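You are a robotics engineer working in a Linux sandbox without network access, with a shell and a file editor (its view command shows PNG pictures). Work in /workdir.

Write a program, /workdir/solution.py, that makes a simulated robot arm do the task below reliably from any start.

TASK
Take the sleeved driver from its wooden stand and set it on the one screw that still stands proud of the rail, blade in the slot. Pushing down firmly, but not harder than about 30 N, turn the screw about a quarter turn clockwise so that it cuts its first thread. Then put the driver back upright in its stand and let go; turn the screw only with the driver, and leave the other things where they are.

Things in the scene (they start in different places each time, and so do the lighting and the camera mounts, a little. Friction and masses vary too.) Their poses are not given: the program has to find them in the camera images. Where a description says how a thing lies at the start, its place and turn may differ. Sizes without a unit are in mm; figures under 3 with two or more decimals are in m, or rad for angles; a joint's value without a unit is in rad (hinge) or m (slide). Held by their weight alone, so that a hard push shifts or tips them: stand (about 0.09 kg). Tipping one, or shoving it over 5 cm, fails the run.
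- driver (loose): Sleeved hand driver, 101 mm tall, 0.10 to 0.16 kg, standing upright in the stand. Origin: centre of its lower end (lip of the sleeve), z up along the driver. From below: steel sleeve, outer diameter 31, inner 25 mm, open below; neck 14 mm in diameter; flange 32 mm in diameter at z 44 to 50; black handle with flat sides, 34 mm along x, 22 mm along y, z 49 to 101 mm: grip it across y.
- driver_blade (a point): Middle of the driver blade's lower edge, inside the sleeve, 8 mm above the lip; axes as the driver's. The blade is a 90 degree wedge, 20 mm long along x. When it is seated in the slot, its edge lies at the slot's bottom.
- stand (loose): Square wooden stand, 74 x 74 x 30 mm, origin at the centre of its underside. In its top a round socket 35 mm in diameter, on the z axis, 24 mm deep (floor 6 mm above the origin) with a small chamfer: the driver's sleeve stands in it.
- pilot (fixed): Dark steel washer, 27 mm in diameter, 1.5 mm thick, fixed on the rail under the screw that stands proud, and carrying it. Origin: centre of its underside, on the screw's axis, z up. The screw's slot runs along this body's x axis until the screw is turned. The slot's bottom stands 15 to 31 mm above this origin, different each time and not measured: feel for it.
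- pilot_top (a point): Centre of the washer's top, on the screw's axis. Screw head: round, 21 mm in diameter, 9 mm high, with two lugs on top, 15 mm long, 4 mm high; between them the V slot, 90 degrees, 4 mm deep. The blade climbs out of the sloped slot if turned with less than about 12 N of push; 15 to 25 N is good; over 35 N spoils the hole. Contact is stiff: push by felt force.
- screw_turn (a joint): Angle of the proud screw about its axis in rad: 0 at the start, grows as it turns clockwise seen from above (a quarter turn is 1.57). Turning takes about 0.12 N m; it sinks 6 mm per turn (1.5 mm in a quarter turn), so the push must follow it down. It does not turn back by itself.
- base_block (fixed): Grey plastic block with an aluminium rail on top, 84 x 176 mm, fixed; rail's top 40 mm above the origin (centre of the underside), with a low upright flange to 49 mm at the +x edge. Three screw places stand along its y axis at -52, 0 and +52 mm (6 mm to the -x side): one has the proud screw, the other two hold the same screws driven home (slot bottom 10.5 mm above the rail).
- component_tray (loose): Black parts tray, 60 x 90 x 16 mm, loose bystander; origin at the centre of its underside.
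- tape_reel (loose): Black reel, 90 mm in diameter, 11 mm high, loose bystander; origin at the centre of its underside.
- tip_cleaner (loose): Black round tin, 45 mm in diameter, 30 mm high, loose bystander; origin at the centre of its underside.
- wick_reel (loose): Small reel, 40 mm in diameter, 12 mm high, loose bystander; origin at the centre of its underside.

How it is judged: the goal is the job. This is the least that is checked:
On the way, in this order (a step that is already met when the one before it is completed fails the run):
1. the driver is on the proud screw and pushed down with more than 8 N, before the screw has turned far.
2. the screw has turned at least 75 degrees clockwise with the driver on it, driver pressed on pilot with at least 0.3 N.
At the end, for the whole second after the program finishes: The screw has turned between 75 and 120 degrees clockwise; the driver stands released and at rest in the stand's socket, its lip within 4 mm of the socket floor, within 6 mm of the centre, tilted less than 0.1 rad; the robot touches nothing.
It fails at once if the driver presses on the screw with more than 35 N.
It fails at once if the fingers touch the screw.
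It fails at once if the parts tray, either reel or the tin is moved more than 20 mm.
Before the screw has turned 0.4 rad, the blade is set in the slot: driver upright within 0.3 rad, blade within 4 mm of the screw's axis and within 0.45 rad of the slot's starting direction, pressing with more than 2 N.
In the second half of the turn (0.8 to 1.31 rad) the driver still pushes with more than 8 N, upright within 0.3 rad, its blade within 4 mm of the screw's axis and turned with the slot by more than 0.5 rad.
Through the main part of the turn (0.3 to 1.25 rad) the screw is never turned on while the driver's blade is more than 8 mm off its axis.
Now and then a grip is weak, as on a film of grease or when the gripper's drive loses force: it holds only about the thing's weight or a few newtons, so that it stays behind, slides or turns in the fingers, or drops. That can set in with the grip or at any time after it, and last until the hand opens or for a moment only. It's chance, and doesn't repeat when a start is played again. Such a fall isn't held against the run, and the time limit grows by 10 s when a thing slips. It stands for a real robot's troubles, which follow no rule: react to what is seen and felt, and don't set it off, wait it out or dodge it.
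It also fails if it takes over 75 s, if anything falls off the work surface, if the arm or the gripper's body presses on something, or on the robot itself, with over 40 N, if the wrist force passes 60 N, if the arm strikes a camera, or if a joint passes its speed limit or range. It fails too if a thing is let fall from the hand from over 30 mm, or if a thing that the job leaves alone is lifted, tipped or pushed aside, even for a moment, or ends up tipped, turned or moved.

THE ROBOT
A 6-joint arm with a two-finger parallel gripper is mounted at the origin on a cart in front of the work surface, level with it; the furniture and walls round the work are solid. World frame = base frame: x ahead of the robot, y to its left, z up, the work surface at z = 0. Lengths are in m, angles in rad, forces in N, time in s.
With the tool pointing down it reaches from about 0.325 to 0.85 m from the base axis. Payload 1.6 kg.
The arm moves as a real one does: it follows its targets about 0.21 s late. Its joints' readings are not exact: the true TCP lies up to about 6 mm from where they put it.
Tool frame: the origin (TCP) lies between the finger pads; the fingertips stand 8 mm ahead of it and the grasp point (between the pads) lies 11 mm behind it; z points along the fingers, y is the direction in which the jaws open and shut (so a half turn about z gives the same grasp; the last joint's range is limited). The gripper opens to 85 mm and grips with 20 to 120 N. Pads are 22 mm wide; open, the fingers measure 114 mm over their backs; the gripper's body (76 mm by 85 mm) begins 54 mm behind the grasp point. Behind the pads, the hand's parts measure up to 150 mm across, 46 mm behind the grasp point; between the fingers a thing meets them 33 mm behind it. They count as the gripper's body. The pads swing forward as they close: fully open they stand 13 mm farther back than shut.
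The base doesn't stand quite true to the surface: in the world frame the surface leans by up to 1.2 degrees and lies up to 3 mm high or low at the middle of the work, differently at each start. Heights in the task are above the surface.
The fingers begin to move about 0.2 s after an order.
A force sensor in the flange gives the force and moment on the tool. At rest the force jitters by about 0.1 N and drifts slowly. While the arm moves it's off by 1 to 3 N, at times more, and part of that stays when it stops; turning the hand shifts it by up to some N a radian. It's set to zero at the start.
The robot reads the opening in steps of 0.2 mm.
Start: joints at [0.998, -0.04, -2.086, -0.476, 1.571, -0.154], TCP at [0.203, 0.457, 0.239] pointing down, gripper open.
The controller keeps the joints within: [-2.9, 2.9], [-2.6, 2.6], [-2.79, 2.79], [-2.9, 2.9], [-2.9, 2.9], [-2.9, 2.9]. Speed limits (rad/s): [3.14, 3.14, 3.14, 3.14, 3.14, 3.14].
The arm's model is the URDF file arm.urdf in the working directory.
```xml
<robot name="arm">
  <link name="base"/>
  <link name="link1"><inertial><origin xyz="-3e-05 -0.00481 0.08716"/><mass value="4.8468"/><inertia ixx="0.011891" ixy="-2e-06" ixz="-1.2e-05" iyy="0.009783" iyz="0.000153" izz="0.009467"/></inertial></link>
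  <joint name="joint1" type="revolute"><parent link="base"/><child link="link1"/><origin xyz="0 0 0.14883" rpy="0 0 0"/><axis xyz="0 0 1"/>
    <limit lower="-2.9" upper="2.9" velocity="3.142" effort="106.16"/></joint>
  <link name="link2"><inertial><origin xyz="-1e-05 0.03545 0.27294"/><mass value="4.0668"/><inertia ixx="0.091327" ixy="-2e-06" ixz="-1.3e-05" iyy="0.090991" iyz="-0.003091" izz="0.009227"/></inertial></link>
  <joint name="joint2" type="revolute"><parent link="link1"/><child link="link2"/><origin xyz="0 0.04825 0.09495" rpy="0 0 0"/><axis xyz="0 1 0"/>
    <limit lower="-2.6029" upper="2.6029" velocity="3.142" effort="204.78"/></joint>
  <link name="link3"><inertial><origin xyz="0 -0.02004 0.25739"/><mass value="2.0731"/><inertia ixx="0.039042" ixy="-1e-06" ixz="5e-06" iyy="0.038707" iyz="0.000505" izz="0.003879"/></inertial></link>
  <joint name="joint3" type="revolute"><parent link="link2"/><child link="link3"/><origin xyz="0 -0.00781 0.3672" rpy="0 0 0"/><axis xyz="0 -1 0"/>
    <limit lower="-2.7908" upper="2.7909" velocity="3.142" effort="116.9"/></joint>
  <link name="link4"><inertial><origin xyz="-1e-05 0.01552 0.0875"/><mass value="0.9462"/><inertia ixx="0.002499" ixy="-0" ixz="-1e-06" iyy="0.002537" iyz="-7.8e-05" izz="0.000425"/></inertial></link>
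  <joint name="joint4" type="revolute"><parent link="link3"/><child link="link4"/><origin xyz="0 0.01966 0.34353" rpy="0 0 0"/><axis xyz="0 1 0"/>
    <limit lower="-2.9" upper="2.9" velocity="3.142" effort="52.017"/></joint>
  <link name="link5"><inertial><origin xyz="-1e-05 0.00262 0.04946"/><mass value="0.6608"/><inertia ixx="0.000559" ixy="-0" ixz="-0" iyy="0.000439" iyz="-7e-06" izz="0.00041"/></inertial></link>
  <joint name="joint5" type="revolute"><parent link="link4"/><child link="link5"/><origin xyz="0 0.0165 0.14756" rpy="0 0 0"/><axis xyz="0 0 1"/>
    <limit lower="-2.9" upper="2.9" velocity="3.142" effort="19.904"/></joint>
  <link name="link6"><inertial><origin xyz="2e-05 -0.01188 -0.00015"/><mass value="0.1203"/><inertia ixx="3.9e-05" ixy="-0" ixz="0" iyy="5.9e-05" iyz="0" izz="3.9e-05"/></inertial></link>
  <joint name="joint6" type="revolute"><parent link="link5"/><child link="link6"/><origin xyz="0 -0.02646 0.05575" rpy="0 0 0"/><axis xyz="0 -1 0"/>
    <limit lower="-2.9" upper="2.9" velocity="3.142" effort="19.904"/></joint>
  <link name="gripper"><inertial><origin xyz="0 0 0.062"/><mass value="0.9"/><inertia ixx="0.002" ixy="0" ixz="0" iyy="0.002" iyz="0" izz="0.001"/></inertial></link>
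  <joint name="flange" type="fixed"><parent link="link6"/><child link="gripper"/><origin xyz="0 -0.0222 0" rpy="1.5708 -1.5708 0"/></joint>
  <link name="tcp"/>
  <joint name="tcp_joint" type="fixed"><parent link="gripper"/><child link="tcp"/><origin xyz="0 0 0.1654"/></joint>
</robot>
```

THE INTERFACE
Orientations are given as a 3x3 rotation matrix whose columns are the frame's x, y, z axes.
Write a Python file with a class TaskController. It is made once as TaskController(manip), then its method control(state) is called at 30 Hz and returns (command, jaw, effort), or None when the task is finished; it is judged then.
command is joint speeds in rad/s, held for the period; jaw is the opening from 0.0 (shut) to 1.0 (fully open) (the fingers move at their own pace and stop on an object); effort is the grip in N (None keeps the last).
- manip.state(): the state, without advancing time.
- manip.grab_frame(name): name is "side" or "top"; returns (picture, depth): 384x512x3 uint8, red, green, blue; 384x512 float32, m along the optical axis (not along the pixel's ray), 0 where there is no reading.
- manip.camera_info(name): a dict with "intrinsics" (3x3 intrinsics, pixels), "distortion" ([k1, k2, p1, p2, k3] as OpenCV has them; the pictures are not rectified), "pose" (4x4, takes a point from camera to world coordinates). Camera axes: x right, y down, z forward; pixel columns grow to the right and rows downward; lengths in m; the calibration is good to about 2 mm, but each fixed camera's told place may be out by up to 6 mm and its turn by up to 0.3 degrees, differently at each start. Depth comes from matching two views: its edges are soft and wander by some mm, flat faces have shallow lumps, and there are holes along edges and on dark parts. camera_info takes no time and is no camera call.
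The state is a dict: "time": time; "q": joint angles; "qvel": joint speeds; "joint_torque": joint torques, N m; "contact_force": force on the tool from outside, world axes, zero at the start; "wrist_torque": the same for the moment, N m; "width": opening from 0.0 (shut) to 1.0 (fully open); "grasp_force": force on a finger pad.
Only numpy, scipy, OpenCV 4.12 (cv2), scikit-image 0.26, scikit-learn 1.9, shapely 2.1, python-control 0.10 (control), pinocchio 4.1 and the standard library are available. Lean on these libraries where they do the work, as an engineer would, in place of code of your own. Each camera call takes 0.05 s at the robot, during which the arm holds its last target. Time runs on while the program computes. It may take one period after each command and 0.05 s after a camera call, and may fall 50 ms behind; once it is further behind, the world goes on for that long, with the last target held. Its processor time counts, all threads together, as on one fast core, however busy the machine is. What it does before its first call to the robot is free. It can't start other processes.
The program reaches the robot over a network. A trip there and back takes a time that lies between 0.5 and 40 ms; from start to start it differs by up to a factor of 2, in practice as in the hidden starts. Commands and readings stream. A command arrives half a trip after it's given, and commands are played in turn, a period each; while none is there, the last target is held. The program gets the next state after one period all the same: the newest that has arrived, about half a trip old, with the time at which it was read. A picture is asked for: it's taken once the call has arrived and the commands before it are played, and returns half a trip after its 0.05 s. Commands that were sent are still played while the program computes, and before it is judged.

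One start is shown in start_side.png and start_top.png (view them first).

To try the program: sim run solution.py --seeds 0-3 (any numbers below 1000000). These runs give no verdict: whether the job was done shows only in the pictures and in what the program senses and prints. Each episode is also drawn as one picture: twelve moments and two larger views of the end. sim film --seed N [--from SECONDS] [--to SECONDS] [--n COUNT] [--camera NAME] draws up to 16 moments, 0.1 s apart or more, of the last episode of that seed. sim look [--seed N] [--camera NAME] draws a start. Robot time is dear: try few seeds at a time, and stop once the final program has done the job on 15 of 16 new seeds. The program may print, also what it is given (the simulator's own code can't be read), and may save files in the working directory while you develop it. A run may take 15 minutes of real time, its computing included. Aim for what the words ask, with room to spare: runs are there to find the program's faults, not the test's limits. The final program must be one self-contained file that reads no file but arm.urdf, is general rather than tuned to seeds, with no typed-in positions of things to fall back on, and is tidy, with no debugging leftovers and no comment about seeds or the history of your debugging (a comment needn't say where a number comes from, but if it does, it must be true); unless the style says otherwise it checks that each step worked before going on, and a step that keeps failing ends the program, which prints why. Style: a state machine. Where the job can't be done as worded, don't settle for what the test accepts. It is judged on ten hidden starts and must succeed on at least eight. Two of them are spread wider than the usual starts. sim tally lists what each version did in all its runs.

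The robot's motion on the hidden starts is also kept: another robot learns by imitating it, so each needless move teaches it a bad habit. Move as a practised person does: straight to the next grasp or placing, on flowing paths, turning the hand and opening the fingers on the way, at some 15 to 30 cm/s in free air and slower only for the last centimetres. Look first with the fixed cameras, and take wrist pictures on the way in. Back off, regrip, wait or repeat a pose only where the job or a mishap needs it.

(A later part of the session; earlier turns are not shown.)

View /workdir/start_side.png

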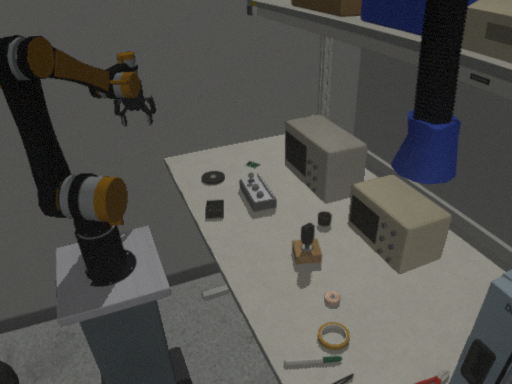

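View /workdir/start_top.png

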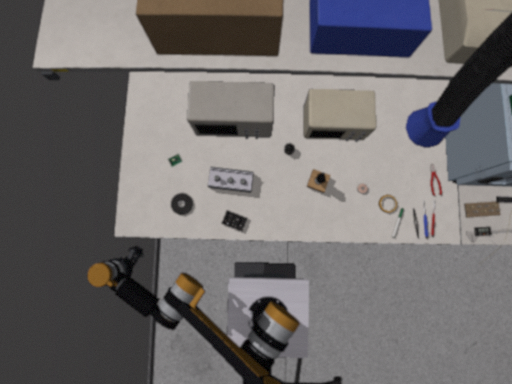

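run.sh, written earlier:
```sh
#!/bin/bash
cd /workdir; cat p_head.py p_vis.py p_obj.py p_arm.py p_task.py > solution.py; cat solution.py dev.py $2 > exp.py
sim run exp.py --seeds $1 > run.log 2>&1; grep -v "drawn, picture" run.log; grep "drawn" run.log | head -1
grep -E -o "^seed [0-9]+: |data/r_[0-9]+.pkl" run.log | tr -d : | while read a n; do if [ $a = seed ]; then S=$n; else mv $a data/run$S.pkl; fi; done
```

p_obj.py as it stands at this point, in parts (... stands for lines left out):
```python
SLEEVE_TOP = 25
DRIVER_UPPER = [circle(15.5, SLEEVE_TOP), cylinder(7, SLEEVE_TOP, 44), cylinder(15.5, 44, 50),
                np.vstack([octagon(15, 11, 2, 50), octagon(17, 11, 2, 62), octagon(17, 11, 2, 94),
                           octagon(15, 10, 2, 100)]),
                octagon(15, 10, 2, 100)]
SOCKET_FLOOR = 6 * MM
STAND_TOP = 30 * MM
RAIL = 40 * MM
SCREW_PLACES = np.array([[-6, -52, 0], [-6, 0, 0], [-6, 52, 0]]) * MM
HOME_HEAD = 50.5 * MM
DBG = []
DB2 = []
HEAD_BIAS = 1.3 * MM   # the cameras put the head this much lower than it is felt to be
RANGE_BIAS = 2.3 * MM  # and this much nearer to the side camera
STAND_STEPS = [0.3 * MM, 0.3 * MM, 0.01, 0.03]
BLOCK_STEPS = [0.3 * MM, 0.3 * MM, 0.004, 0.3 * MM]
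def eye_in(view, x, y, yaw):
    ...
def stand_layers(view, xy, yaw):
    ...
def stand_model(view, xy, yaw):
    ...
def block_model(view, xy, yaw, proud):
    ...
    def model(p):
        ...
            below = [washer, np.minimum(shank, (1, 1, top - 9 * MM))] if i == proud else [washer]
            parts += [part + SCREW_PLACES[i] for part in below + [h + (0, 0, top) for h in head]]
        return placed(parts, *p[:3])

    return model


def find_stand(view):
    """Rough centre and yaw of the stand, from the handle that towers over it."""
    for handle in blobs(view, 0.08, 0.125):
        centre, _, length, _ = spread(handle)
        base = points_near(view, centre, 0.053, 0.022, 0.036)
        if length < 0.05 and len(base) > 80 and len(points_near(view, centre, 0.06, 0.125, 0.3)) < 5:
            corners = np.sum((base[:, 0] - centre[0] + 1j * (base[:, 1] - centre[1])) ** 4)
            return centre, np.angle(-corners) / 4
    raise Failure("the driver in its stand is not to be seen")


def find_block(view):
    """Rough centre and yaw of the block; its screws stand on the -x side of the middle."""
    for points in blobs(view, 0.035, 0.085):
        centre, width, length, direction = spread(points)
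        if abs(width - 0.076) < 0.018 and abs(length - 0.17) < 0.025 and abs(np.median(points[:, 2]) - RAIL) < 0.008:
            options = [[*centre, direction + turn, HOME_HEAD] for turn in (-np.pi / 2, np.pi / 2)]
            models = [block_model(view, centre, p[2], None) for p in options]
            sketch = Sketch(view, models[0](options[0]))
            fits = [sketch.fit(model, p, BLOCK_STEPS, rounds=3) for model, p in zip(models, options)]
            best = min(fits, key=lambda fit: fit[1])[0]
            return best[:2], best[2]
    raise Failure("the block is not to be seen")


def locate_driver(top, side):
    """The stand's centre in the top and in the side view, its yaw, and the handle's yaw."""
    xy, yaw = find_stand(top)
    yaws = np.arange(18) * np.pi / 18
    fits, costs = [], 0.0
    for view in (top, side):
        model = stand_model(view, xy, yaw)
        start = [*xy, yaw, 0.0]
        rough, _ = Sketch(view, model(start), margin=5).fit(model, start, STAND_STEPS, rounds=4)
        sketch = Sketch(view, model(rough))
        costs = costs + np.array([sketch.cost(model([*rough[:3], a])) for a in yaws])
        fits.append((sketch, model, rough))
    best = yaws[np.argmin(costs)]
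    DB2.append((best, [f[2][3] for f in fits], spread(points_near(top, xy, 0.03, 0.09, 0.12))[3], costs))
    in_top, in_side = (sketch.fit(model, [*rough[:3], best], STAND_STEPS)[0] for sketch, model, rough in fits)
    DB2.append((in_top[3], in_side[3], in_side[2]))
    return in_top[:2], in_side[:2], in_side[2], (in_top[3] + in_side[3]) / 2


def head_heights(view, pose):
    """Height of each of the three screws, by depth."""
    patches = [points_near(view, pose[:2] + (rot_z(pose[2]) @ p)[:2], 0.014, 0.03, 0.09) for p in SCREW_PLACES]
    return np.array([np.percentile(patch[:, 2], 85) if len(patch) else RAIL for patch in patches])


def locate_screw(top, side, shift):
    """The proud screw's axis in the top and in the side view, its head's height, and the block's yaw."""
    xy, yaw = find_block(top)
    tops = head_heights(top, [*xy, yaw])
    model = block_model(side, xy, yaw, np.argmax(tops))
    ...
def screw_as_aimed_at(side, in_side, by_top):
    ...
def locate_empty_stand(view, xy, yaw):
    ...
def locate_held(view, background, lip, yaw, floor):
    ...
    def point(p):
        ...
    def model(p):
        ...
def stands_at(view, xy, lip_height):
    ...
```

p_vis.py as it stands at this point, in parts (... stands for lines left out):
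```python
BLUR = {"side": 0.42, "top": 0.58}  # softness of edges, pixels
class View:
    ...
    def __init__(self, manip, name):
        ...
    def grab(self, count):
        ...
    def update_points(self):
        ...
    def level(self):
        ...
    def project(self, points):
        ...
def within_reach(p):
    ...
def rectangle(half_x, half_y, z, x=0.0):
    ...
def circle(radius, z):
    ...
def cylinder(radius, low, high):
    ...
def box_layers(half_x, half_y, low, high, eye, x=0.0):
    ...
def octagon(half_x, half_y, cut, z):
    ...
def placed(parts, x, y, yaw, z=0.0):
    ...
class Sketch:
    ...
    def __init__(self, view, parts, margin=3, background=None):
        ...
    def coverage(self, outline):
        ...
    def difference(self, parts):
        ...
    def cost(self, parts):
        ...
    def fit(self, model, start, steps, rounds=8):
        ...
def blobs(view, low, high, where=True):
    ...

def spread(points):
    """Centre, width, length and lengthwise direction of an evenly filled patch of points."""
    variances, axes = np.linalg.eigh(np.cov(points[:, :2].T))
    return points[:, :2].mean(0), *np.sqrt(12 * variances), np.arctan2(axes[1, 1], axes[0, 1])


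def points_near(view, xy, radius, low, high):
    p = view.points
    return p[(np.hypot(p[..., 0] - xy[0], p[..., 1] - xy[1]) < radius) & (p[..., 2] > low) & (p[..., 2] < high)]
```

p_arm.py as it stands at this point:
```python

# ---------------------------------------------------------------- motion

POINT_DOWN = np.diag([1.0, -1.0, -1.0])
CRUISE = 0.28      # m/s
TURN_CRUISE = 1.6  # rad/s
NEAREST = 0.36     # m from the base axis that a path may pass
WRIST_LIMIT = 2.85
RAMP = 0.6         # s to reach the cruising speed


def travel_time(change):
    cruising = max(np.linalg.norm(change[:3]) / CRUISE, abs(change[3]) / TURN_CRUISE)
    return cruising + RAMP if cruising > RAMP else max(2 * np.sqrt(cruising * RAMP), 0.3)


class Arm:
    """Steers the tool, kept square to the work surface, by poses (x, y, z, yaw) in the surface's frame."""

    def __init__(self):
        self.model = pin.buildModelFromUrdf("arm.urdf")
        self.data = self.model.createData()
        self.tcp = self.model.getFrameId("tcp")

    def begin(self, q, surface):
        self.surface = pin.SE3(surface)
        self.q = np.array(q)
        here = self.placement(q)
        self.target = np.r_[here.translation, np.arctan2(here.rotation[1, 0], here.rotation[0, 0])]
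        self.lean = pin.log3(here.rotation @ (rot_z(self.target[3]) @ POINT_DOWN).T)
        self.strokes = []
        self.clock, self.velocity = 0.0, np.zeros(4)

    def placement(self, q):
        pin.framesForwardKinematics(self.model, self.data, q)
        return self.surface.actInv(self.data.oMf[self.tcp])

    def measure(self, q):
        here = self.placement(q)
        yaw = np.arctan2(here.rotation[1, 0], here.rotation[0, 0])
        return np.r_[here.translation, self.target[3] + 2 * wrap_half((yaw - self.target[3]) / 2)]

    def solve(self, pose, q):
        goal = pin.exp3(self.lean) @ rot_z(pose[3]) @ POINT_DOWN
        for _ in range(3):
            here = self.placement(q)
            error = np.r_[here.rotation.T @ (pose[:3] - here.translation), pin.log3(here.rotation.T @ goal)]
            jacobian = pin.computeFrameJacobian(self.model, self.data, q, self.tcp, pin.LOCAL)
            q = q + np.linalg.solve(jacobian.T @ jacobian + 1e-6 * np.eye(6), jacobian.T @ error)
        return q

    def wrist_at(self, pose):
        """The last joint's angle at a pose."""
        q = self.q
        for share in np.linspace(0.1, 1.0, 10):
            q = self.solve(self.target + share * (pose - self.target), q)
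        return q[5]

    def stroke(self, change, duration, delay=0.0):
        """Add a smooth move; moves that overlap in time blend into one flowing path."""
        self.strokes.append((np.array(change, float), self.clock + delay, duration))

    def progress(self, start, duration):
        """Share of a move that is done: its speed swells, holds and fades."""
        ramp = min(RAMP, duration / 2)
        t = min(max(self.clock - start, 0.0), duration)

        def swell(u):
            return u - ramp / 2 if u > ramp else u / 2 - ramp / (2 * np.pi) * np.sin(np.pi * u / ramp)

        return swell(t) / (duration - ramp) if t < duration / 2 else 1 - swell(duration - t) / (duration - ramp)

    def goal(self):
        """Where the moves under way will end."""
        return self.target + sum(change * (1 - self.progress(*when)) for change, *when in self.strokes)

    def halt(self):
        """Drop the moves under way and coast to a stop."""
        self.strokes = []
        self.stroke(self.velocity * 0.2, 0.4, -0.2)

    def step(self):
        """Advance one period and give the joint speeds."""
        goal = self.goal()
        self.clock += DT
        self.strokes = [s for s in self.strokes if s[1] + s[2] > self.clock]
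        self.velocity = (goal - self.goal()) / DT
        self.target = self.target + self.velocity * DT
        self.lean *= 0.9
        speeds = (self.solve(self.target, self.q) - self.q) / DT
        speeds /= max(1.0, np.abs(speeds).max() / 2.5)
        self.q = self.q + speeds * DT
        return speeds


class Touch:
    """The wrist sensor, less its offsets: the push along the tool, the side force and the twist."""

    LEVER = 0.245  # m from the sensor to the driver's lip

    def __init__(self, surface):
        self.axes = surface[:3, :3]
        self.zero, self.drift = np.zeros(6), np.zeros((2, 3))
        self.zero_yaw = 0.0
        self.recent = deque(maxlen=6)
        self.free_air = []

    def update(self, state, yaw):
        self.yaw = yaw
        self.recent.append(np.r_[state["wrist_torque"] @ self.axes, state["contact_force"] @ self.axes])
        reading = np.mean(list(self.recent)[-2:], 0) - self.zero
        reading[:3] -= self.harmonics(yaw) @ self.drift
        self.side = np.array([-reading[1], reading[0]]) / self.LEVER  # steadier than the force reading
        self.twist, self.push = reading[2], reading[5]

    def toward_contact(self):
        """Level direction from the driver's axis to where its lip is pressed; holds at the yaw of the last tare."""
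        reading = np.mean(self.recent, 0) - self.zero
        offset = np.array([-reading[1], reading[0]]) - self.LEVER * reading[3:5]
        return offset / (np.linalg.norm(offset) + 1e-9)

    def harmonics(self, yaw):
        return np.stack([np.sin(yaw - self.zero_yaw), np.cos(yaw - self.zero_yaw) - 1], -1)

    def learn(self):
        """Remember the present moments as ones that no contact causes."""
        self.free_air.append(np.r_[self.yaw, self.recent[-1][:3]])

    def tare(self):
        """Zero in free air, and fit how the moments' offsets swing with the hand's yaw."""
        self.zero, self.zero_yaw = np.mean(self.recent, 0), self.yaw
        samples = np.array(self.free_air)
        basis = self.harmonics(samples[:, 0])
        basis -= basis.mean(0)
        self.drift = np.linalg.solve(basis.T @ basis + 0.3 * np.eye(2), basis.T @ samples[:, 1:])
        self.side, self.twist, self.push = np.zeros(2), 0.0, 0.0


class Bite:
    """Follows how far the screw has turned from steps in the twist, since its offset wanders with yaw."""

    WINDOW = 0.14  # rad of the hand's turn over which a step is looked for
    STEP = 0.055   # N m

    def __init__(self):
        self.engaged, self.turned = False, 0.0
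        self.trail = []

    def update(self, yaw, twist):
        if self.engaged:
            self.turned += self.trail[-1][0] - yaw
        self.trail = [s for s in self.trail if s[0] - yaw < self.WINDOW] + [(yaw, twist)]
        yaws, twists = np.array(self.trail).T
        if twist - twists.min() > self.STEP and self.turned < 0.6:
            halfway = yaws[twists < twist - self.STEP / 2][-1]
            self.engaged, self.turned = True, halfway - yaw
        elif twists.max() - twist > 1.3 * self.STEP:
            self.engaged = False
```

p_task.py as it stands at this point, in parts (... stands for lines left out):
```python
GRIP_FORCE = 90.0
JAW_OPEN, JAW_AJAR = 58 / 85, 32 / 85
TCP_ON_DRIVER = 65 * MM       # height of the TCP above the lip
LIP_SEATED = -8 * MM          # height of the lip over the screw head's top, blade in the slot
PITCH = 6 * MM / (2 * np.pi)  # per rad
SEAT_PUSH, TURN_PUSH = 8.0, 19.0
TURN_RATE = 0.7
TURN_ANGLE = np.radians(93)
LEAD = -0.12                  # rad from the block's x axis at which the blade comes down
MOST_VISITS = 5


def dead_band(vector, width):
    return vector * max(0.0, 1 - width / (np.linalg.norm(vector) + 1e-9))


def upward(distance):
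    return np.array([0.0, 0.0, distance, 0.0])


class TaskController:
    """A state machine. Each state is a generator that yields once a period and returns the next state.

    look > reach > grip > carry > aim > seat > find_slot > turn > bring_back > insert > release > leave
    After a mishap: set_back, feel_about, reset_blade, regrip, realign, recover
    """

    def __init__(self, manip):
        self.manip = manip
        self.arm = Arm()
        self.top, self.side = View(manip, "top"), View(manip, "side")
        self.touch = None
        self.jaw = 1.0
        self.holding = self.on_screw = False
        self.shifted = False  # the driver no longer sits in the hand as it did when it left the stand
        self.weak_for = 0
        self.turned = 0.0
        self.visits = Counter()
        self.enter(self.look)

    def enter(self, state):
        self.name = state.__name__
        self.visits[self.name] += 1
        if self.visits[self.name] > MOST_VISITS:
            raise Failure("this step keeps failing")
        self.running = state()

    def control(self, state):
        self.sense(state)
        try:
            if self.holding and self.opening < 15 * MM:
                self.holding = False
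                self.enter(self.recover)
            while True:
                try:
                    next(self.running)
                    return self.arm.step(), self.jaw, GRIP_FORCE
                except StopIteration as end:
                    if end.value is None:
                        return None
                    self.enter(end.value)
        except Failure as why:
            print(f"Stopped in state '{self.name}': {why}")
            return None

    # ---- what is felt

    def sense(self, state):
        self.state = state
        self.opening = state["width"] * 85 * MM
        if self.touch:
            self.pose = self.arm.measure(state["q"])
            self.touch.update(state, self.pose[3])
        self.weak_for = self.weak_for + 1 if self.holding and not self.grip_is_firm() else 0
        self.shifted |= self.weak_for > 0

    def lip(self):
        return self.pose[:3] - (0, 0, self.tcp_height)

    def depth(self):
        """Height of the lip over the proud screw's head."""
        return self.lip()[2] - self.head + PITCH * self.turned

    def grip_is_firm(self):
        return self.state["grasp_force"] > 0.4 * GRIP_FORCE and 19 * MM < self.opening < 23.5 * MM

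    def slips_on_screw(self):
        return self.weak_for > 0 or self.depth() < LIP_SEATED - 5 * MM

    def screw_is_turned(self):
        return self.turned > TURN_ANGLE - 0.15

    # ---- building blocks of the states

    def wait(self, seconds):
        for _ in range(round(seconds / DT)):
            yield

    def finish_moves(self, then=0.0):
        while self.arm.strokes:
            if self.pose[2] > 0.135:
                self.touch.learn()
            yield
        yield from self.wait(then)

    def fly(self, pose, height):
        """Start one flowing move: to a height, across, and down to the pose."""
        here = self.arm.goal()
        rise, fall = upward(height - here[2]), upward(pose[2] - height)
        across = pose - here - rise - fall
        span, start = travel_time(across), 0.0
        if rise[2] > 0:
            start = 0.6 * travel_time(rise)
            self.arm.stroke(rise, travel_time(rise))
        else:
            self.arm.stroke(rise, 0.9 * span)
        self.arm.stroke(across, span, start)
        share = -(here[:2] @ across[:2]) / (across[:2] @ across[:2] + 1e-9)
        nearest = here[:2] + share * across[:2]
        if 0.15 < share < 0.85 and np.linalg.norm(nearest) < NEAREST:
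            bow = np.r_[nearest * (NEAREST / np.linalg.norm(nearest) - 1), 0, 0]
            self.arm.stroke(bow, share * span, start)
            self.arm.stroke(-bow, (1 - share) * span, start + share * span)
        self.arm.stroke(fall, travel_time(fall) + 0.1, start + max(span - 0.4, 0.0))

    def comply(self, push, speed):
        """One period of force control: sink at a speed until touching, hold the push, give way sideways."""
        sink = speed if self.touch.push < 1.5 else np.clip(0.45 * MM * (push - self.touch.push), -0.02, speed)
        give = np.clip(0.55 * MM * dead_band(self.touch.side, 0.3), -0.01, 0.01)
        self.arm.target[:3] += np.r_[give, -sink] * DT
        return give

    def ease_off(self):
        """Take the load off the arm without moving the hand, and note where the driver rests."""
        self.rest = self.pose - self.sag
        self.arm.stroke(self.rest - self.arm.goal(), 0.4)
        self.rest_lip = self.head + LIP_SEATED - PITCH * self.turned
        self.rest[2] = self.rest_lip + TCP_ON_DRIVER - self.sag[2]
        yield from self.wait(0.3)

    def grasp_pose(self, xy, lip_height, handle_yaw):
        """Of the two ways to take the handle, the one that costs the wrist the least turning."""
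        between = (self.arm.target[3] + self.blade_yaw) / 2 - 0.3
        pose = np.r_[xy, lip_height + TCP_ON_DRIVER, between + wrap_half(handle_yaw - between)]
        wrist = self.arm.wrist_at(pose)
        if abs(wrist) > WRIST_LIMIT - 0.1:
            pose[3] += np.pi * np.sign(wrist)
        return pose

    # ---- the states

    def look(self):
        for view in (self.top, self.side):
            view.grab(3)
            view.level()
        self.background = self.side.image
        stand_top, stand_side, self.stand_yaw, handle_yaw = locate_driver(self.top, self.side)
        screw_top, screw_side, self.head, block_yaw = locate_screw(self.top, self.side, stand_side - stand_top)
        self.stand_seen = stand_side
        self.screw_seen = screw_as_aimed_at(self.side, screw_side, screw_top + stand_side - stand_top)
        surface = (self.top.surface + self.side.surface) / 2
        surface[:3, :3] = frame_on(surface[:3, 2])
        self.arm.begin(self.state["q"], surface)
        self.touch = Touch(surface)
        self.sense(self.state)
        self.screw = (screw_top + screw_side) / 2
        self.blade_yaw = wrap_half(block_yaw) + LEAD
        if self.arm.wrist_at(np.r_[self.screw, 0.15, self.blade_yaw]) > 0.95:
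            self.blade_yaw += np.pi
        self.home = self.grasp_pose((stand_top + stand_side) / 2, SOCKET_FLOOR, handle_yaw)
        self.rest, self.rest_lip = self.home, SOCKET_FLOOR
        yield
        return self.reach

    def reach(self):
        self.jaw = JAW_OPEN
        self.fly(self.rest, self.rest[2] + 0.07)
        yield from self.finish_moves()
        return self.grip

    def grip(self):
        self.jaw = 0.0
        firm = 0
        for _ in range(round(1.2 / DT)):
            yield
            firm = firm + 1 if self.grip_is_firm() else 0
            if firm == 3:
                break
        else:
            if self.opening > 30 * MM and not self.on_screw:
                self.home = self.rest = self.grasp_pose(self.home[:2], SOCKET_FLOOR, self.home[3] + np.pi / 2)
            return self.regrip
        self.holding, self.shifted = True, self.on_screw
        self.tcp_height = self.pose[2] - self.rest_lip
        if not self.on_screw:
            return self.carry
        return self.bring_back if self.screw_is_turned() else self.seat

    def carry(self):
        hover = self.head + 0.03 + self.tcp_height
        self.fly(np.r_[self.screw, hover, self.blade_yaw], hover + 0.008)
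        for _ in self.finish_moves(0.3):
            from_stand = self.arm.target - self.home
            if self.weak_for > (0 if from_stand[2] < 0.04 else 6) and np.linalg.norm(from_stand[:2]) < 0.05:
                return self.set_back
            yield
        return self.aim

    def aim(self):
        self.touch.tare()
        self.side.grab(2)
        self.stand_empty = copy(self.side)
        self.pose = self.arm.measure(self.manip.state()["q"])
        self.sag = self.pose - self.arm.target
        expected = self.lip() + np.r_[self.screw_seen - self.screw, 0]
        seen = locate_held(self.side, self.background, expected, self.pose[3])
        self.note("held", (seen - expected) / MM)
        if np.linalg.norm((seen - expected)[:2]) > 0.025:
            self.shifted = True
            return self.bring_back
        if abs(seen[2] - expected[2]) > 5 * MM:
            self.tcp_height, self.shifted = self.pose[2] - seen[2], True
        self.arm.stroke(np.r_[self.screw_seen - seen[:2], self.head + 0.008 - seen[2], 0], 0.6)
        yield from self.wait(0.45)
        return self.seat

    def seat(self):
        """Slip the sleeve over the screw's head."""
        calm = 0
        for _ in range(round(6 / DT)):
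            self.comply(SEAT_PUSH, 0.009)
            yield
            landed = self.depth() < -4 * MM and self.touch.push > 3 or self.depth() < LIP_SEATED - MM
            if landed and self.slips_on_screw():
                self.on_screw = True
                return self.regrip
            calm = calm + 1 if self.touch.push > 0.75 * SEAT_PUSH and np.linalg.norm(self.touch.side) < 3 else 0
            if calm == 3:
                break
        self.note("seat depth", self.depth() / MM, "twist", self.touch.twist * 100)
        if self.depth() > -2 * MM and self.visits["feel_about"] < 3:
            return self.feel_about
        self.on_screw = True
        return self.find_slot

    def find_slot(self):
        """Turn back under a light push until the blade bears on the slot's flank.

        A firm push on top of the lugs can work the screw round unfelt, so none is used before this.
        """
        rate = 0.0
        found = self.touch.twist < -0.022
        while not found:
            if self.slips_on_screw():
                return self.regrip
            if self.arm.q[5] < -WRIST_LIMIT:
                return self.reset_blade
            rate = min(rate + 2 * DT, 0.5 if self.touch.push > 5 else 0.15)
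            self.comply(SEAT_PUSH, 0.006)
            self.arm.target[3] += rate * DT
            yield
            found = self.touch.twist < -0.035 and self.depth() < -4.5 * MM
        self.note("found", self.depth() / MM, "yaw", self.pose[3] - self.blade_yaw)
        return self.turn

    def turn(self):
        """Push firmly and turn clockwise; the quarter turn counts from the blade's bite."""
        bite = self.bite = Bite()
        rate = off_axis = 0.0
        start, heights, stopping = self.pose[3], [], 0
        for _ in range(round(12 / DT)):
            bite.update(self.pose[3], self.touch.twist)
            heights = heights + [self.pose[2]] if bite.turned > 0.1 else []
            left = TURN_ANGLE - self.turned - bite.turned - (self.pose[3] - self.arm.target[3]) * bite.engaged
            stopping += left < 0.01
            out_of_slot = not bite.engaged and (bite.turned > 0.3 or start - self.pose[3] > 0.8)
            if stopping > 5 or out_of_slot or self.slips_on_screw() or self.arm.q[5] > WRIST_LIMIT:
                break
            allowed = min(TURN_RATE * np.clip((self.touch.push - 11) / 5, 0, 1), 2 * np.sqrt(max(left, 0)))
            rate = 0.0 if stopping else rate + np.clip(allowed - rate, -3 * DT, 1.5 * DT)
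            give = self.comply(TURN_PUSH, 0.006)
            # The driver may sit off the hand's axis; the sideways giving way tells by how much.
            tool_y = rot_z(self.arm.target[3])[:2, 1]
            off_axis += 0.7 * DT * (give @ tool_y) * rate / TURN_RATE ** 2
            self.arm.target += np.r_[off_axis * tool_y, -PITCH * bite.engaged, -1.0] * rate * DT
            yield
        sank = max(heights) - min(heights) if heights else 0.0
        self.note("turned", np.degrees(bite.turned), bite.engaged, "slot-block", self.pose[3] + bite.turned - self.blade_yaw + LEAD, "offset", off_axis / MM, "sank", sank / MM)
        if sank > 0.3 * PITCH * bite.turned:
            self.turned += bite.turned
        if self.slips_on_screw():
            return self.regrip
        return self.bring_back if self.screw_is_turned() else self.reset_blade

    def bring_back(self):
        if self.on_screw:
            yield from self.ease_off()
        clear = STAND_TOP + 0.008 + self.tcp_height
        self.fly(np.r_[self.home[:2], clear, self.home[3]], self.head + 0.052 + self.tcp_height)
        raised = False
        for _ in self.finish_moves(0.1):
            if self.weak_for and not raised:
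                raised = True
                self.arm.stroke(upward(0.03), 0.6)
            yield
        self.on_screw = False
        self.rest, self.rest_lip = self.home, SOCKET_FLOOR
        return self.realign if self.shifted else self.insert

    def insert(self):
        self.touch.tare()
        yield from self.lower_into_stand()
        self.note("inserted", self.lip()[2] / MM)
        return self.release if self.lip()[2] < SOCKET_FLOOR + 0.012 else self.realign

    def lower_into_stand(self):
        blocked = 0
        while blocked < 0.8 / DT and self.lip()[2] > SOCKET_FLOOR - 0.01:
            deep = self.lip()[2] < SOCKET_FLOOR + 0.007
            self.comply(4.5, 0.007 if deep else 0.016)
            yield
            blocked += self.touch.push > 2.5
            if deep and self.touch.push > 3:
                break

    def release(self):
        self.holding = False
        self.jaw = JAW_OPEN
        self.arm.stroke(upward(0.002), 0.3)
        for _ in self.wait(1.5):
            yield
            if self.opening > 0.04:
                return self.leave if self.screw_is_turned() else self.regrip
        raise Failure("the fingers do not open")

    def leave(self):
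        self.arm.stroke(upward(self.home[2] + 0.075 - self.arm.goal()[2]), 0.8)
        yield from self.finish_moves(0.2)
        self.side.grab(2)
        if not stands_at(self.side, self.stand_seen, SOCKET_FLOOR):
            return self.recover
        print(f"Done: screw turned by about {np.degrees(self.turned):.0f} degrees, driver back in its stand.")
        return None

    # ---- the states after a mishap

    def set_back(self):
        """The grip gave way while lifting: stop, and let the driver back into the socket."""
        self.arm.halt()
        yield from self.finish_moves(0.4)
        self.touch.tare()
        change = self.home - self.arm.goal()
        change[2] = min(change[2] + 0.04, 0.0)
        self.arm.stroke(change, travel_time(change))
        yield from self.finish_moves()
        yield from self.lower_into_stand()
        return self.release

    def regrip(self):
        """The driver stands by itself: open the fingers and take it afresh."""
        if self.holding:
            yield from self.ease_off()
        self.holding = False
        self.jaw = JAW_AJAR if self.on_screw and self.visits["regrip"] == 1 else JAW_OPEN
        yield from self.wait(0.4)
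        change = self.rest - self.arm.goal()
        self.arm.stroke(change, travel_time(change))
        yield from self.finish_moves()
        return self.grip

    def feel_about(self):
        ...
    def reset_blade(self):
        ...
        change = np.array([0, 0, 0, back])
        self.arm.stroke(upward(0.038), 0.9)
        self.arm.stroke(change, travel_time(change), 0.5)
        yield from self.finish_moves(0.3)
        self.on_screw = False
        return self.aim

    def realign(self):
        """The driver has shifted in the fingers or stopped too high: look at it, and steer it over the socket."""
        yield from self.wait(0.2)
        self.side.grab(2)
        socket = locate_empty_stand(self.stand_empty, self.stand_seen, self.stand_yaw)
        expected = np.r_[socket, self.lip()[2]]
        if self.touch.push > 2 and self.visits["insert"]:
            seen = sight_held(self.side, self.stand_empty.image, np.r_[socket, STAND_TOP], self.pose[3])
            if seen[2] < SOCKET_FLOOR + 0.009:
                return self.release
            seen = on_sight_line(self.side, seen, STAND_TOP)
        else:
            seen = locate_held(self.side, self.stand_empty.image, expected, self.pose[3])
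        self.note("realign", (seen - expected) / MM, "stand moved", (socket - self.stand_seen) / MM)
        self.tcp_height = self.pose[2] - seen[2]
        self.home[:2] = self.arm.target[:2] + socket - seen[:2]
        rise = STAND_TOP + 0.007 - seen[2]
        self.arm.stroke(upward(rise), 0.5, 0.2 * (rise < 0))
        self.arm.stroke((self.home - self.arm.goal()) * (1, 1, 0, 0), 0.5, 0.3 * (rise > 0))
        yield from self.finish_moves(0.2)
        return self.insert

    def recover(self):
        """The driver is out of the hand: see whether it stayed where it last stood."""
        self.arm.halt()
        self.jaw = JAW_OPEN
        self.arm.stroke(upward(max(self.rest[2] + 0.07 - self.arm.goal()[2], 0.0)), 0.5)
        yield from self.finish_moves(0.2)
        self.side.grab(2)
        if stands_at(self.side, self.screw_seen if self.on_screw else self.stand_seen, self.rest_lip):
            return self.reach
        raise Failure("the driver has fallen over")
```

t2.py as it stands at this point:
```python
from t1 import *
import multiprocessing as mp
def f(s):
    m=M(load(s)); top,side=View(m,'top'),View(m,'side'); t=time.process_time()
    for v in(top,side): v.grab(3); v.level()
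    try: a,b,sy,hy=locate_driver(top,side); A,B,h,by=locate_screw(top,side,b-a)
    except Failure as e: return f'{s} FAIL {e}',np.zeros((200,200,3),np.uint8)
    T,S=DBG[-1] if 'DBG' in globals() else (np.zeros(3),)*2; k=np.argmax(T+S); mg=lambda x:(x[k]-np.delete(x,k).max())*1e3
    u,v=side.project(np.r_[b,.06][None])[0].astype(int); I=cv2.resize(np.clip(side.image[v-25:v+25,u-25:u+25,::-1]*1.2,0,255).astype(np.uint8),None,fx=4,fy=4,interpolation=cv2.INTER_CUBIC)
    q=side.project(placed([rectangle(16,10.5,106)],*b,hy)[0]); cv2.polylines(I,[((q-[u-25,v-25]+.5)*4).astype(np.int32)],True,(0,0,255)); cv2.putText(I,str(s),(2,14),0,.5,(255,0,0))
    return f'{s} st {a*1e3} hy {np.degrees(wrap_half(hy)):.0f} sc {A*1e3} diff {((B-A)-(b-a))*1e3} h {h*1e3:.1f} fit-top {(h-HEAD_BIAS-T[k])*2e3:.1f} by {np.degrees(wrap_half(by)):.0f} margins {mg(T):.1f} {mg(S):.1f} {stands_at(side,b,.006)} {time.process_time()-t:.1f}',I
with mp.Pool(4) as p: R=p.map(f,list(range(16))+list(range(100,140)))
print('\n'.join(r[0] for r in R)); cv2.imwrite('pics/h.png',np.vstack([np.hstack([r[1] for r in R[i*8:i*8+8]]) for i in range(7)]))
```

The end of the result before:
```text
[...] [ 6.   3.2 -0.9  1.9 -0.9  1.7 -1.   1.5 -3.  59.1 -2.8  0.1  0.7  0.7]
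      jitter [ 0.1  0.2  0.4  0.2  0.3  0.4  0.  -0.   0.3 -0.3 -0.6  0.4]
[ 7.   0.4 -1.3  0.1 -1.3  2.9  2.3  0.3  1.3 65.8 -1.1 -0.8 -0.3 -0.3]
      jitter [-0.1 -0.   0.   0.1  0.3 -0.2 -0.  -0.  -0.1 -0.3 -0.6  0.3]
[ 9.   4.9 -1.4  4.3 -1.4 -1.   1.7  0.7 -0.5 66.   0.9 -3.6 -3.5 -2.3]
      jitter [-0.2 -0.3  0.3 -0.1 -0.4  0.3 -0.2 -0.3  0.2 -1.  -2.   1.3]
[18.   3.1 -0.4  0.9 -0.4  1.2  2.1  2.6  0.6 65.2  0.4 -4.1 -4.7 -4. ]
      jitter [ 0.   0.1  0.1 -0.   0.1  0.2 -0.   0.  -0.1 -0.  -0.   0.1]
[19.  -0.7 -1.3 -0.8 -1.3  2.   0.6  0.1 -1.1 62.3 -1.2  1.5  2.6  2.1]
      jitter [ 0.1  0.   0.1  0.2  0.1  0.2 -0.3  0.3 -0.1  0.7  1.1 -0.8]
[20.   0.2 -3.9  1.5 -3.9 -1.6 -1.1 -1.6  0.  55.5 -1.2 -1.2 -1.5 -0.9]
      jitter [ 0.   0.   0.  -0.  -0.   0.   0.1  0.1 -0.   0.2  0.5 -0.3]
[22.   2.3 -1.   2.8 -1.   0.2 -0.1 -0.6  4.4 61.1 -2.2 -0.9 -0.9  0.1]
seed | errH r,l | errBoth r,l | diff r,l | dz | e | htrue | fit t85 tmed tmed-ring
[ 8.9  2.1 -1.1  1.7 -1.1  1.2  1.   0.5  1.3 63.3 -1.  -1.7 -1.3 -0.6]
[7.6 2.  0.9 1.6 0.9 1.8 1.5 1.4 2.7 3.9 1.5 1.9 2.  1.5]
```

```bash
cd /workdir; python3 - <<'E'
import re
def sub(s,a,b):
    assert a in s, a
    return s.replace(a,b)
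def cut(s,a,b,new):
    i=s.index(a); j=s.index(b,i) if b else len(s); return s[:i]+new+s[j:]
s=open('p_obj.py').read()
s=re.sub(r'.*DB[G2].*\n','',s)
s=cut(s,"def find_stand(","def find_block(",'''def find_handle(view):
    """Centre, rough yaw and top height of the handle of the driver standing upright; None if there is none."""
    for points in blobs(view, 0.08, 0.175):
        top = np.percentile(points[:, 2], 75)
        centre, width, length, yaw = spread(points[points[:, 2] > top - 0.015])
        around = len(points_near(view, centre, 0.06, top - 0.015, 0.3))
        if width > 0.014 and length < 0.05 and around < 1.3 * len(points):
            return centre, yaw, top
    return None


''')
s=cut(s,"def locate_driver(","def head_heights(",'''def locate_driver(top, side):
    """The stand's centre in the top and in the side view, its yaw, and the handle's yaw."""
    handle = find_handle(top)
    if handle is None:
        raise Failure("the driver is not to be seen")
    xy, handle_yaw, _ = handle
    base = points_near(top, xy, 0.053, 0.022, 0.036)
    if len(base) < 80:
        raise Failure("the driver is not in its stand")
    yaw = np.angle(-np.sum(((base[:, :2] - xy) @ (1, 1j)) ** 4)) / 4
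    yaws = handle_yaw + np.arange(-9, 9) * np.pi / 18
    fits, costs = [], 80 * np.sin(yaws - handle_yaw) ** 2
    for view in (top, side):
        model = stand_model(view, xy, yaw)
        start = [*xy, yaw, handle_yaw]
        rough, _ = Sketch(view, model(start), margin=6).fit(model, start, STAND_STEPS, rounds=5)
        sketch = Sketch(view, model(rough))
        costs = costs + np.array([sketch.cost(model([*rough[:3], a])) for a in yaws])
        fits.append((sketch, model, rough))
    best = yaws[np.argmin(costs)]
    in_top, in_side = (sketch.fit(model, [*rough[:3], best], STAND_STEPS)[0] for sketch, model, rough in fits)
    return in_top[:2], in_side[:2], in_side[2], np.median([best, in_top[3], in_side[3]])


''')
s+='''
def locate_lying(view, before):
    """Middle of the driver lying on the surface, and the direction from its lip to its handle."""
    risen = view.points[..., 2] - np.nan_to_num(before.points[..., 2]) > 0.011
    for points in sorted(blobs(view, 0.012, 0.05, risen), key=len, reverse=True):
        middle = points_near(view, points[:, :2].mean(0), 0.085, 0.012, 0.05, risen)
        if len(points) > 40 and len(middle) > 110:
            centre, width, length, direction = spread(middle)
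            if width < 0.05 and 0.075 < length < 0.14:
                break
    else:
        raise Failure("the fallen driver is not to be seen lying free on the surface")
    laid = [(part - (0, 0, 0.05))[:, [2, 0, 1]] + (0, 0, 0.016)
            for part in [cylinder(15.5, 0, SLEEVE_TOP)] + DRIVER_UPPER[1:4]]

    def model(p):
        return placed(laid, *p)

    options = [[*centre, direction], [*centre, direction + np.pi]]
    sketch = Sketch(view, model(options[0]) + model(options[1]), 3, before.image)
    fits = [sketch.fit(model, p, STAND_STEPS[:3])[0] for p in options]
    best = min(fits, key=lambda p: sketch.cost(model(p)))
    return best[:2], best[2]

'''
open('p_obj.py','w').write(s)

s=open('p_vis.py').read()
s=cut(s,"def points_near(",None,'''def points_near(view, xy, radius, low, high, where=True):
    p = view.points
    near = np.hypot(p[..., 0] - xy[0], p[..., 1] - xy[1]) < radius
    return p[near & (p[..., 2] > low) & (p[..., 2] < high) & where]

''')
open('p_vis.py','w').write(s)

s=open('p_arm.py').read()
s=sub(s,'''"""Steers the tool, kept square to the work surface, by poses (x, y, z, yaw) in the surface's frame."""''','''"""Steers the tool by poses (x, y, z, yaw) in the surface's frame; unless pitched, it points square at it."""''')
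s=sub(s,"        self.strokes = []\n        self.clock,","        self.strokes = []\n        self.pitching = (0.0, 0.0, 0.0, 1.0)\n        self.clock,")
s=sub(s,"def solve(self, pose, q):","def solve(self, pose, pitch, q):").replace("rot_z(pose[3]) @ POINT_DOWN\n        for","rot_z(pose[3]) @ pin.rpy.rotate(\"y\", pitch) @ POINT_DOWN\n        for")
s=cut(s,"    def wrist_at(","    def stroke(",'''    def joints_at(self, pose, pitch=0.0):
        q = self.q
        for share in np.linspace(0.1, 1.0, 10):
            q = self.solve(self.target + share * (pose - self.target), share * pitch, q)
        return q

    def pitch(self):
        first, last, *when = self.pitching
        return first + (last - first) * self.progress(*when)

    def pitch_to(self, angle, duration, delay=0.0):
        """Swing the tool about the jaws' axis."""
        self.pitching = (self.pitch(), angle, self.clock + delay, duration)
        self.stroke(np.zeros(4), duration, delay)

''')
s=sub(s,"self.solve(self.target, self.q)","self.solve(self.target, self.pitch(), self.q)")
s=sub(s,"        self.q = self.q + speeds * DT\n","""        self.q = self.q + speeds * DT
        if np.any(np.abs(self.q) > self.model.upperPositionLimit - 0.01):
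            raise Failure("a joint has come to the end of its range")
""")
open('p_arm.py','w').write(s)

s=open('p_task.py').read()
s=s.replace("self.arm.wrist_at(np.r_[self.screw, 0.15, self.blade_yaw])","self.arm.joints_at(np.r_[self.screw, 0.15, self.blade_yaw])[5]").replace("self.arm.wrist_at(pose)","self.arm.joints_at(pose)[5]")
s=sub(s,"realign, recover\n","realign, recover, survey, pick_up\n")
s=sub(s,"MOST_VISITS = 5","PICK_PITCH = np.radians(30)   # lean of the hand that picks up a fallen driver\nMOST_VISITS = 6")
s=sub(s,"        self.background = self.side.image\n","        self.top_at_start, self.background = copy(self.top), self.side.image\n")
s=sub(s,"        self.rest, self.rest_lip = self.home, SOCKET_FLOOR\n        yield\n","""        self.rest, self.rest_lip = self.home, SOCKET_FLOOR
        self.half_shift = (stand_side - stand_top) / 2  # from the top view to the arm, and from there to the side view
        yield
""")
s=sub(s,"        self.arm.target[:3] += np.r_[give, -sink] * DT","        self.arm.target[:3] += np.r_[give * (self.arm.pitch() == 0), -sink] * DT")
s=cut(s,"        else:\n            if self.opening > 30","    def aim(",'''        else:
            if self.opening < 15 * MM:
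                return self.recover
            if self.opening > 30 * MM and not self.on_screw:
                self.rest[:] = self.grasp_pose(self.rest[:2], self.rest_lip, self.rest[3] + np.pi / 2)
            return self.regrip
        self.holding, self.shifted = True, self.rest is not self.home
        self.tcp_height = self.pose[2] - self.rest_lip
        if self.screw_is_turned():
            return self.bring_back
        return self.seat if self.on_screw else self.carry

    def carry(self):
        hover = self.head + 0.03 + self.tcp_height
        self.fly(np.r_[self.screw, hover, self.blade_yaw], hover + 0.008)
        for _ in self.finish_moves(0.3):
            moved = self.arm.target - self.rest
            if self.weak_for > (0 if moved[2] < 0.04 else 6) and np.linalg.norm(moved[:2]) < 0.05:
                return self.set_back
            yield
        return self.aim

''')
s=cut(s,"        seen = locate_held(self.side, self.background","        if abs(seen[2]",'''        seen = locate_held(self.side, self.background, expected, self.pose[3], self.head + 0.005)
        if seen is None:
            self.shifted = True
            return self.bring_back
        self.note("held", (seen - expected) / MM)
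''')
s=sub(s,"sank = max(heights) - min(heights) if heights else 0.0","sank = heights[0] - heights[-1] if heights else 0.0")
s=sub(s,"        if sank > 0.3 * PITCH * bite.turned:","        if sank > 0.3 * PITCH * bite.turned - 0.1 * MM:")
s=cut(s,"    def insert(","    def release(",'''    def insert(self):
        self.touch.tare()
        yield from self.lower_to_rest()
        self.note("inserted", self.lip()[2] / MM)
        if self.lip()[2] < SOCKET_FLOOR + 0.012:
            return self.release
        self.arm.stroke(upward(0.034), 0.7)
        yield from self.finish_moves(0.1)
        return self.realign

''')
s=sub(s,"    def ease_off(",'''    def lower_to_rest(self):
        """Sink until the driver stands, or until something stops it higher up."""
        blocked = 0
        while blocked < 0.8 / DT and self.lip()[2] > self.rest_lip - 0.01:
            deep = self.lip()[2] < self.rest_lip + 0.007
            self.comply(4.5, 0.008 if deep else 0.017)
            yield
            blocked += self.touch.push > 2.5
            if deep and self.touch.push > 3:
                break

    def ease_off(''')
s=sub(s,"lower_into_stand","lower_to_rest")
s=sub(s,"            if self.opening > 0.04:\n                return self.leave if self.screw_is_turned() else self.regrip","            if self.opening > 0.045:\n                return self.leave if self.screw_is_turned() or self.arm.pitch() else self.regrip")
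s=cut(s,"    def leave(","    # ---- the states after",'''    def leave(self):
        self.arm.stroke(upward(self.home[2] + 0.075 - self.arm.goal()[2]), 0.8)
        if self.arm.pitch() and not self.screw_is_turned():
            self.arm.pitch_to(0.0, 1.4, 0.5)
        yield from self.finish_moves(0.2)
        self.side.grab(2)
        if not stands_at(self.side, self.stand_seen, SOCKET_FLOOR):
            return self.survey
        if not self.screw_is_turned():
            self.home[:] = self.grasp_pose(self.home[:2], SOCKET_FLOOR, self.home[3])
            return self.reach
        print(f"Done: screw turned by about {np.degrees(self.turned):.0f} degrees, driver back in its stand.")
        return None

''')
s=sub(s,"change = self.home - self.arm.goal()\n        change[2]","change = self.rest - self.arm.goal()\n        change[2]").replace("let the driver back into the socket","set the driver back where it stood")
s=cut(s,"    def realign(",None,'''    def realign(self):
        """The driver has shifted in the fingers or missed the socket: look at it, and steer it over the socket."""
        yield from self.wait(0.2)
        self.side.grab(2)
        socket = locate_empty_stand(self.stand_empty, self.stand_seen, self.stand_yaw)
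        expected = np.r_[socket, self.lip()[2]]
        seen = locate_held(self.side, self.stand_empty.image, expected, self.pose[3], STAND_TOP + 0.006)
        self.note("realign", (seen - expected) / MM if seen is not None else "none", "stand moved", (socket - self.stand_seen) / MM)
        if seen is not None and seen[2] > STAND_TOP + 0.002:
            self.tcp_height = self.pose[2] - seen[2]
            self.home[:2] = self.arm.target[:2] + socket - seen[:2]
            change = np.r_[socket - seen[:2], min(STAND_TOP + 0.008 - seen[2], 0.0), 0.0]
            self.arm.stroke(change, travel_time(change) + 0.2)
            yield from self.finish_moves(0.2)
        return self.insert

    def recover(self):
        """The driver is out of the hand: see whether it stayed where it last stood."""
        self.arm.halt()
        self.jaw = JAW_OPEN
        self.arm.stroke(upward(max(self.rest[2] + 0.07 - self.arm.goal()[2], 0.0)), 0.6)
        yield from self.finish_moves(0.2)
        self.side.grab(2)
        if self.arm.pitch() or not stands_at(self.side, self.rest[:2] + self.half_shift, self.rest_lip):
            return self.survey
        return self.leave if self.rest is self.home and self.screw_is_turned() else self.reach

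    def survey(self):
        """Swing the hand out of the top camera's way and look for the driver."""
        self.on_screw = False
        here = self.arm.goal()
        bearing = np.arctan2(here[1], here[0]) + 0.65
        aside = np.array([0.47 * np.cos(bearing), 0.47 * np.sin(bearing), 0.22, here[3] + 0.65])
        self.arm.stroke(aside - here, travel_time(aside - here))
        self.arm.pitch_to(0.0, 1.4)
        yield from self.finish_moves(0.2)
        self.top.grab(3)
        self.side.grab(2)
        self.stand_empty = copy(self.side)
        handle = find_handle(self.top)
        if handle is None:
            return self.pick_up
        xy, yaw, top = handle[0] + self.half_shift, handle[1], handle[2]
        self.note("standing", xy / MM, top / MM)
        if np.linalg.norm(xy - self.home[:2]) < 0.015 and top < 0.12:
            self.home[:] = self.grasp_pose(xy, SOCKET_FLOOR, yaw)
            self.rest, self.rest_lip = self.home, SOCKET_FLOOR
            return None if self.screw_is_turned() else self.reach
        self.rest_lip = max(top - 0.1, 0.0)
        self.rest = self.grasp_pose(xy, self.rest_lip, yaw)
        return self.reach

    def pick_up(self):
        """Take the lying driver with a leaning hand, swing it upright and bring it over the stand."""
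        middle, direction = locate_lying(self.top, self.top_at_start)
        self.note("lying", middle / MM, direction)
        self.tcp_height = 0.074
        along = rot_z(direction)[:2, 0]
        spot = middle + along * (self.tcp_height - 0.05)
        nearby = (points_near(self.top, spot, 0.09, 0.008, 0.15) - np.r_[spot, 0]) @ rot_z(direction)
        beside = (np.abs(nearby[:, 0] - 0.008) < 0.022) & (np.abs(np.abs(nearby[:, 1]) - 0.036) < 0.008)
        if np.sum(beside | (nearby[:, 2] > 0.055) & (nearby[:, 0] > -0.02)) > 10:
            raise Failure("the fallen driver lies too close to something else to be picked up")
        bearing = np.arctan2(spot[1], spot[0])
        yaw = bearing + wrap_half(direction - bearing)
        sense = np.sign(np.cos(yaw - direction))
        self.jaw = 52 / 85
        self.fly(np.r_[spot + self.half_shift, 0.018, yaw], 0.12)
        self.arm.pitch_to(sense * PICK_PITCH, 1.2)
        yield from self.finish_moves(0.1)
        self.jaw = 0.0
        yield from self.wait(0.8)
        if self.opening < 15 * MM or self.state["grasp_force"] < 0.4 * GRIP_FORCE:
            return self.recover
        self.holding = True
        yaw = np.arctan2(self.home[1], self.home[0]) - sense * np.pi / 2
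        self.home[3] = yaw + np.pi / 2 * (self.opening > 28 * MM)
        self.rest, self.rest_lip = self.home, SOCKET_FLOOR
        self.fly(np.r_[self.home[:2], STAND_TOP + 0.025 + self.tcp_height, yaw], 0.19)
        self.arm.pitch_to(sense * (PICK_PITCH - np.pi / 2), 1.8, 0.5)
        self.arm.strokes = self.arm.strokes
        yield from self.finish_moves(0.1)
        return self.realign
'''.replace("        self.arm.strokes = self.arm.strokes\n",""))
open('p_task.py','w').write(s)
s=open('t2.py').read().replace("DBG[-1] if 'DBG' in globals() else (np.zeros(3),)*2","(head_heights(top,[*find_block(top)[0],by]),)*2"); open('t2.py','w').write(s)
E
export OMP_NUM_THREADS=1; python3 t2.py | cut -d' ' -f1-40 | awk '{printf "%s\n",$0}' | grep -E "FAIL|^(1|3|9|15|104|109|111|112|118|132) "
cat > x2.py <<'E'
_ctl=TaskController.control
def _control(s,st):
    r=_ctl(s,st)
    if r is None: return r
    want='carry' if int(s.side.surface[2,3]*1e8)%2 else 'bring_back'
    if s.name==want and not hasattr(s,'drop') and s.arm.target[1]-s.home[1] > .02 and (s.arm.velocity[1]>.15 if want=='carry' else s.arm.target[1]-s.home[1]<.2): s.drop=st['time']; print('  DROP in',want,st['time'])
    if hasattr(s,'drop') and st['time']<s.drop+.25: return r[0],.36,r[2]
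    return r
TaskController.control=_control
E
./run.sh 21,23-25 x2.py | cut -c1-330
```

```text
1 st [ 556.4 -279.2] hy 20 sc [590.7  86.1] diff [0.6 3.8] h 59.3 fit-top -2.3 by 18 margins 8.3 8.3 True 2.1
3 st [ 459.2 -171.6] hy 45 sc [408.2 112.6] diff [2.2 2.3] h 65.9 fit-top -1.7 by 3 margins 13.4 13.4 True 2.0
9 st [ 533.8 -260. ] hy 50 sc [581.9  87.4] diff [-2.1 -0.3] h 66.7 fit-top 2.7 by 11 margins 13.4 13.4 True 1.4
15 st [ 647.5 -260.4] hy 15 sc [630.  185.9] diff [0.8 1.2] h 64.7 fit-top -0.8 by -18 margins 11.1 11.1 True 1.4
104 st [ 586.2 -228. ] hy -16 sc [567.3  82.6] diff [1.6 1.9] h 59.2 fit-top -1.0 by -15 margins 9.0 9.0 True 1.0
109 st [ 585.7 -143.6] hy -30 sc [605.8 276.6] diff [0.8 0.1] h 56.8 fit-top 0.3 by -7 margins 3.5 3.5 True 1.4
111 st [ 569.9 -341.5] hy 37 sc [526.5 -43.8] diff [-2.2 -0.1] h 66.5 fit-top 6.0 by 6 margins 10.0 10.0 True 1.4
112 st [ 571.9 -214.6] hy -16 sc [496.3 160.6] diff [ 0.7 -3.2] h 72.5 fit-top 3.6 by -19 margins 17.4 17.4 True 2.3
118 st [ 592.4 -102.2] hy 25 sc [594.1 275.9] diff [-1.  2.] h 64.3 fit-top 1.9 by -12 margins 12.0 12.0 True 1.0
132 st [ 397.9 -199.8] hy -5 sc [444.6 101.2] diff [1.2 1. ] h 70.6 fit-top 1.0 by 15 margins 16.5 16.5 True 2.1
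seed 21: ran (31.82 s, 0.36 s of it while the program computed)
  peaks (forces smoothed over 0.04 s; joint_speed as a share of its limit): {'wrist_N': 17.92, 'joint_speed': 0.67}
  printed:
      7.5 held [-0.03  0.65  0.26]
      9.7 seat depth -4.23 twist 5.53
      11.2 found -6.23 yaw 0.42
      14.6 turned 90.99 1.0 slot-block 0.21 offset 0.41 sank 1.34
      DROP in bring_back 16.1
      19.5 lying [ 405.09 -122.06] 4.25
      25.6 realign [ 0.03 -0.75 -5.56] stand moved [-2.07  2.88]
      29.1 inserted 3.64
    Done: screw turned by about 91 degrees, driver back in its stand.
    data/r_579334.pkl look@0.0 reach@0.7 grip@4.3 carry@4.9 aim@7.5 seat@8.0 find_slot@9.7 turn@11.2 bring_back@14.6 recover@16.7 survey@17.5 pick_up@19.5 realign@25.4 insert@26.4 release@29.1 leave@29.4
      turn: push max 20.0, side max 3.3, twist med 0.106
      held: width 17.4..31.5 force 0..89
seed 23: ran (43.66 s, 0.3 s of it while the program computed)
  peaks (forces smoothed over 0.04 s; joint_speed as a share of its limit): {'wrist_N': 25.58, 'joint_speed': 0.73}
  printed:
      DROP in carry 5.9667
      9.7 lying [ 568.29 -114.64] 2.32
      16.8 realign [-4.82 -3.26  2.22] stand moved [-1.11 -3.37]
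      20.2 inserted 5.92
      26.9 held [-7.84 -4.96 -0.02]
      30.3 seat depth -8.37 twist 2.86
      30.6 found -8.28 yaw 0.03
      34.4 turned 90.93 1.0 slot-block -0.17 offset -3.72 sank 1.3
      40.8 inserted 5.97
    Done: screw turned by about 91 degrees, driver back in its stand.
    data/r_327251.pkl look@0.0 reach@0.6 grip@4.6 carry@5.1 recover@6.6 survey@7.4 pick_up@9.7 realign@16.6 insert@17.7 release@20.2 leave@20.6 reach@22.7 grip@23.7 carry@24.3 aim@26.9 seat@27.5 find_slot@30.3 turn@30.6 bring_back@34.4 insert@38.4 release@40.8 leave@41.2
      turn: push max 26.6, side max 8.7, twist med 0.070
      held: width 17.4..30.7 force 0..92
seed 24: ran (31.55 s, 0.45 s of it while the program computed)
  peaks (forces smoothed over 0.04 s; joint_speed as a share of its limit): {'wrist_N': 19.57, 'joint_speed': 0.57}
  printed:
      8.3 held [-0.01 -1.98 -0.95]
      10.9 seat depth -6.5 twist 4.23
      11.7 found -7.5 yaw 0.22
      14.8 turned 90.87 1.0 slot-block 0.06 offset 2.54 sank 1.25
      DROP in bring_back 16.6583
      20.2 standing [ 476.68 -129.17] 98.4
      25.5 realign [ 0.66  1.05 -0.32] stand moved [-1.63  3.36]
      28.8 inserted 5.33
    Done: screw turned by about 91 degrees, driver back in its stand.
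    data/r_8848339.pkl look@0.0 reach@0.8 grip@4.8 carry@5.3 aim@8.3 seat@8.8 find_slot@10.9 turn@11.7 bring_back@14.8 recover@17.3 survey@18.1 reach@20.2 grip@22.3 bring_back@22.9 realign@25.3 insert@26.3 release@28.8 leave@29.1
      turn: push max 20.4, side max 4.8, twist med 0.085
      held: width 17.4..30.7 force 0..91
seed 25: ran (20.32 s, 0.19 s of it while the program computed)
  peaks (forces smoothed over 0.04 s; joint_speed as a share of its limit): {'wrist_N': 19.45, 'joint_speed': 0.65}
  printed:
      7.4 held [-0.61 -4.05 -0.1 ]
      10.2 seat depth -8.58 twist 6.26
      10.9 found -9.29 yaw 0.18
      14.0 turned 90.66 1.0 slot-block 0.03 offset 2.07 sank 0.98
      DROP in bring_back 15.2667
      18.8 lying [ 451.59 -231.16] 4.97
    Stopped in state 'pick_up': the fallen driver lies too close to something else to be picked up
    data/r_1303272.pkl look@0.0 reach@0.5 grip@4.5 carry@5.1 aim@7.4 seat@8.0 find_slot@10.2 turn@10.9 bring_back@14.0 recover@15.9 survey@16.7 pick_up@18.8
      turn: push max 20.2, side max 5.0, twist med 0.133
      held: width 17.4..30.7 force 0..91
4 run
seed 21 drawn, picture: /workdir/pics/film_96_21.png
```

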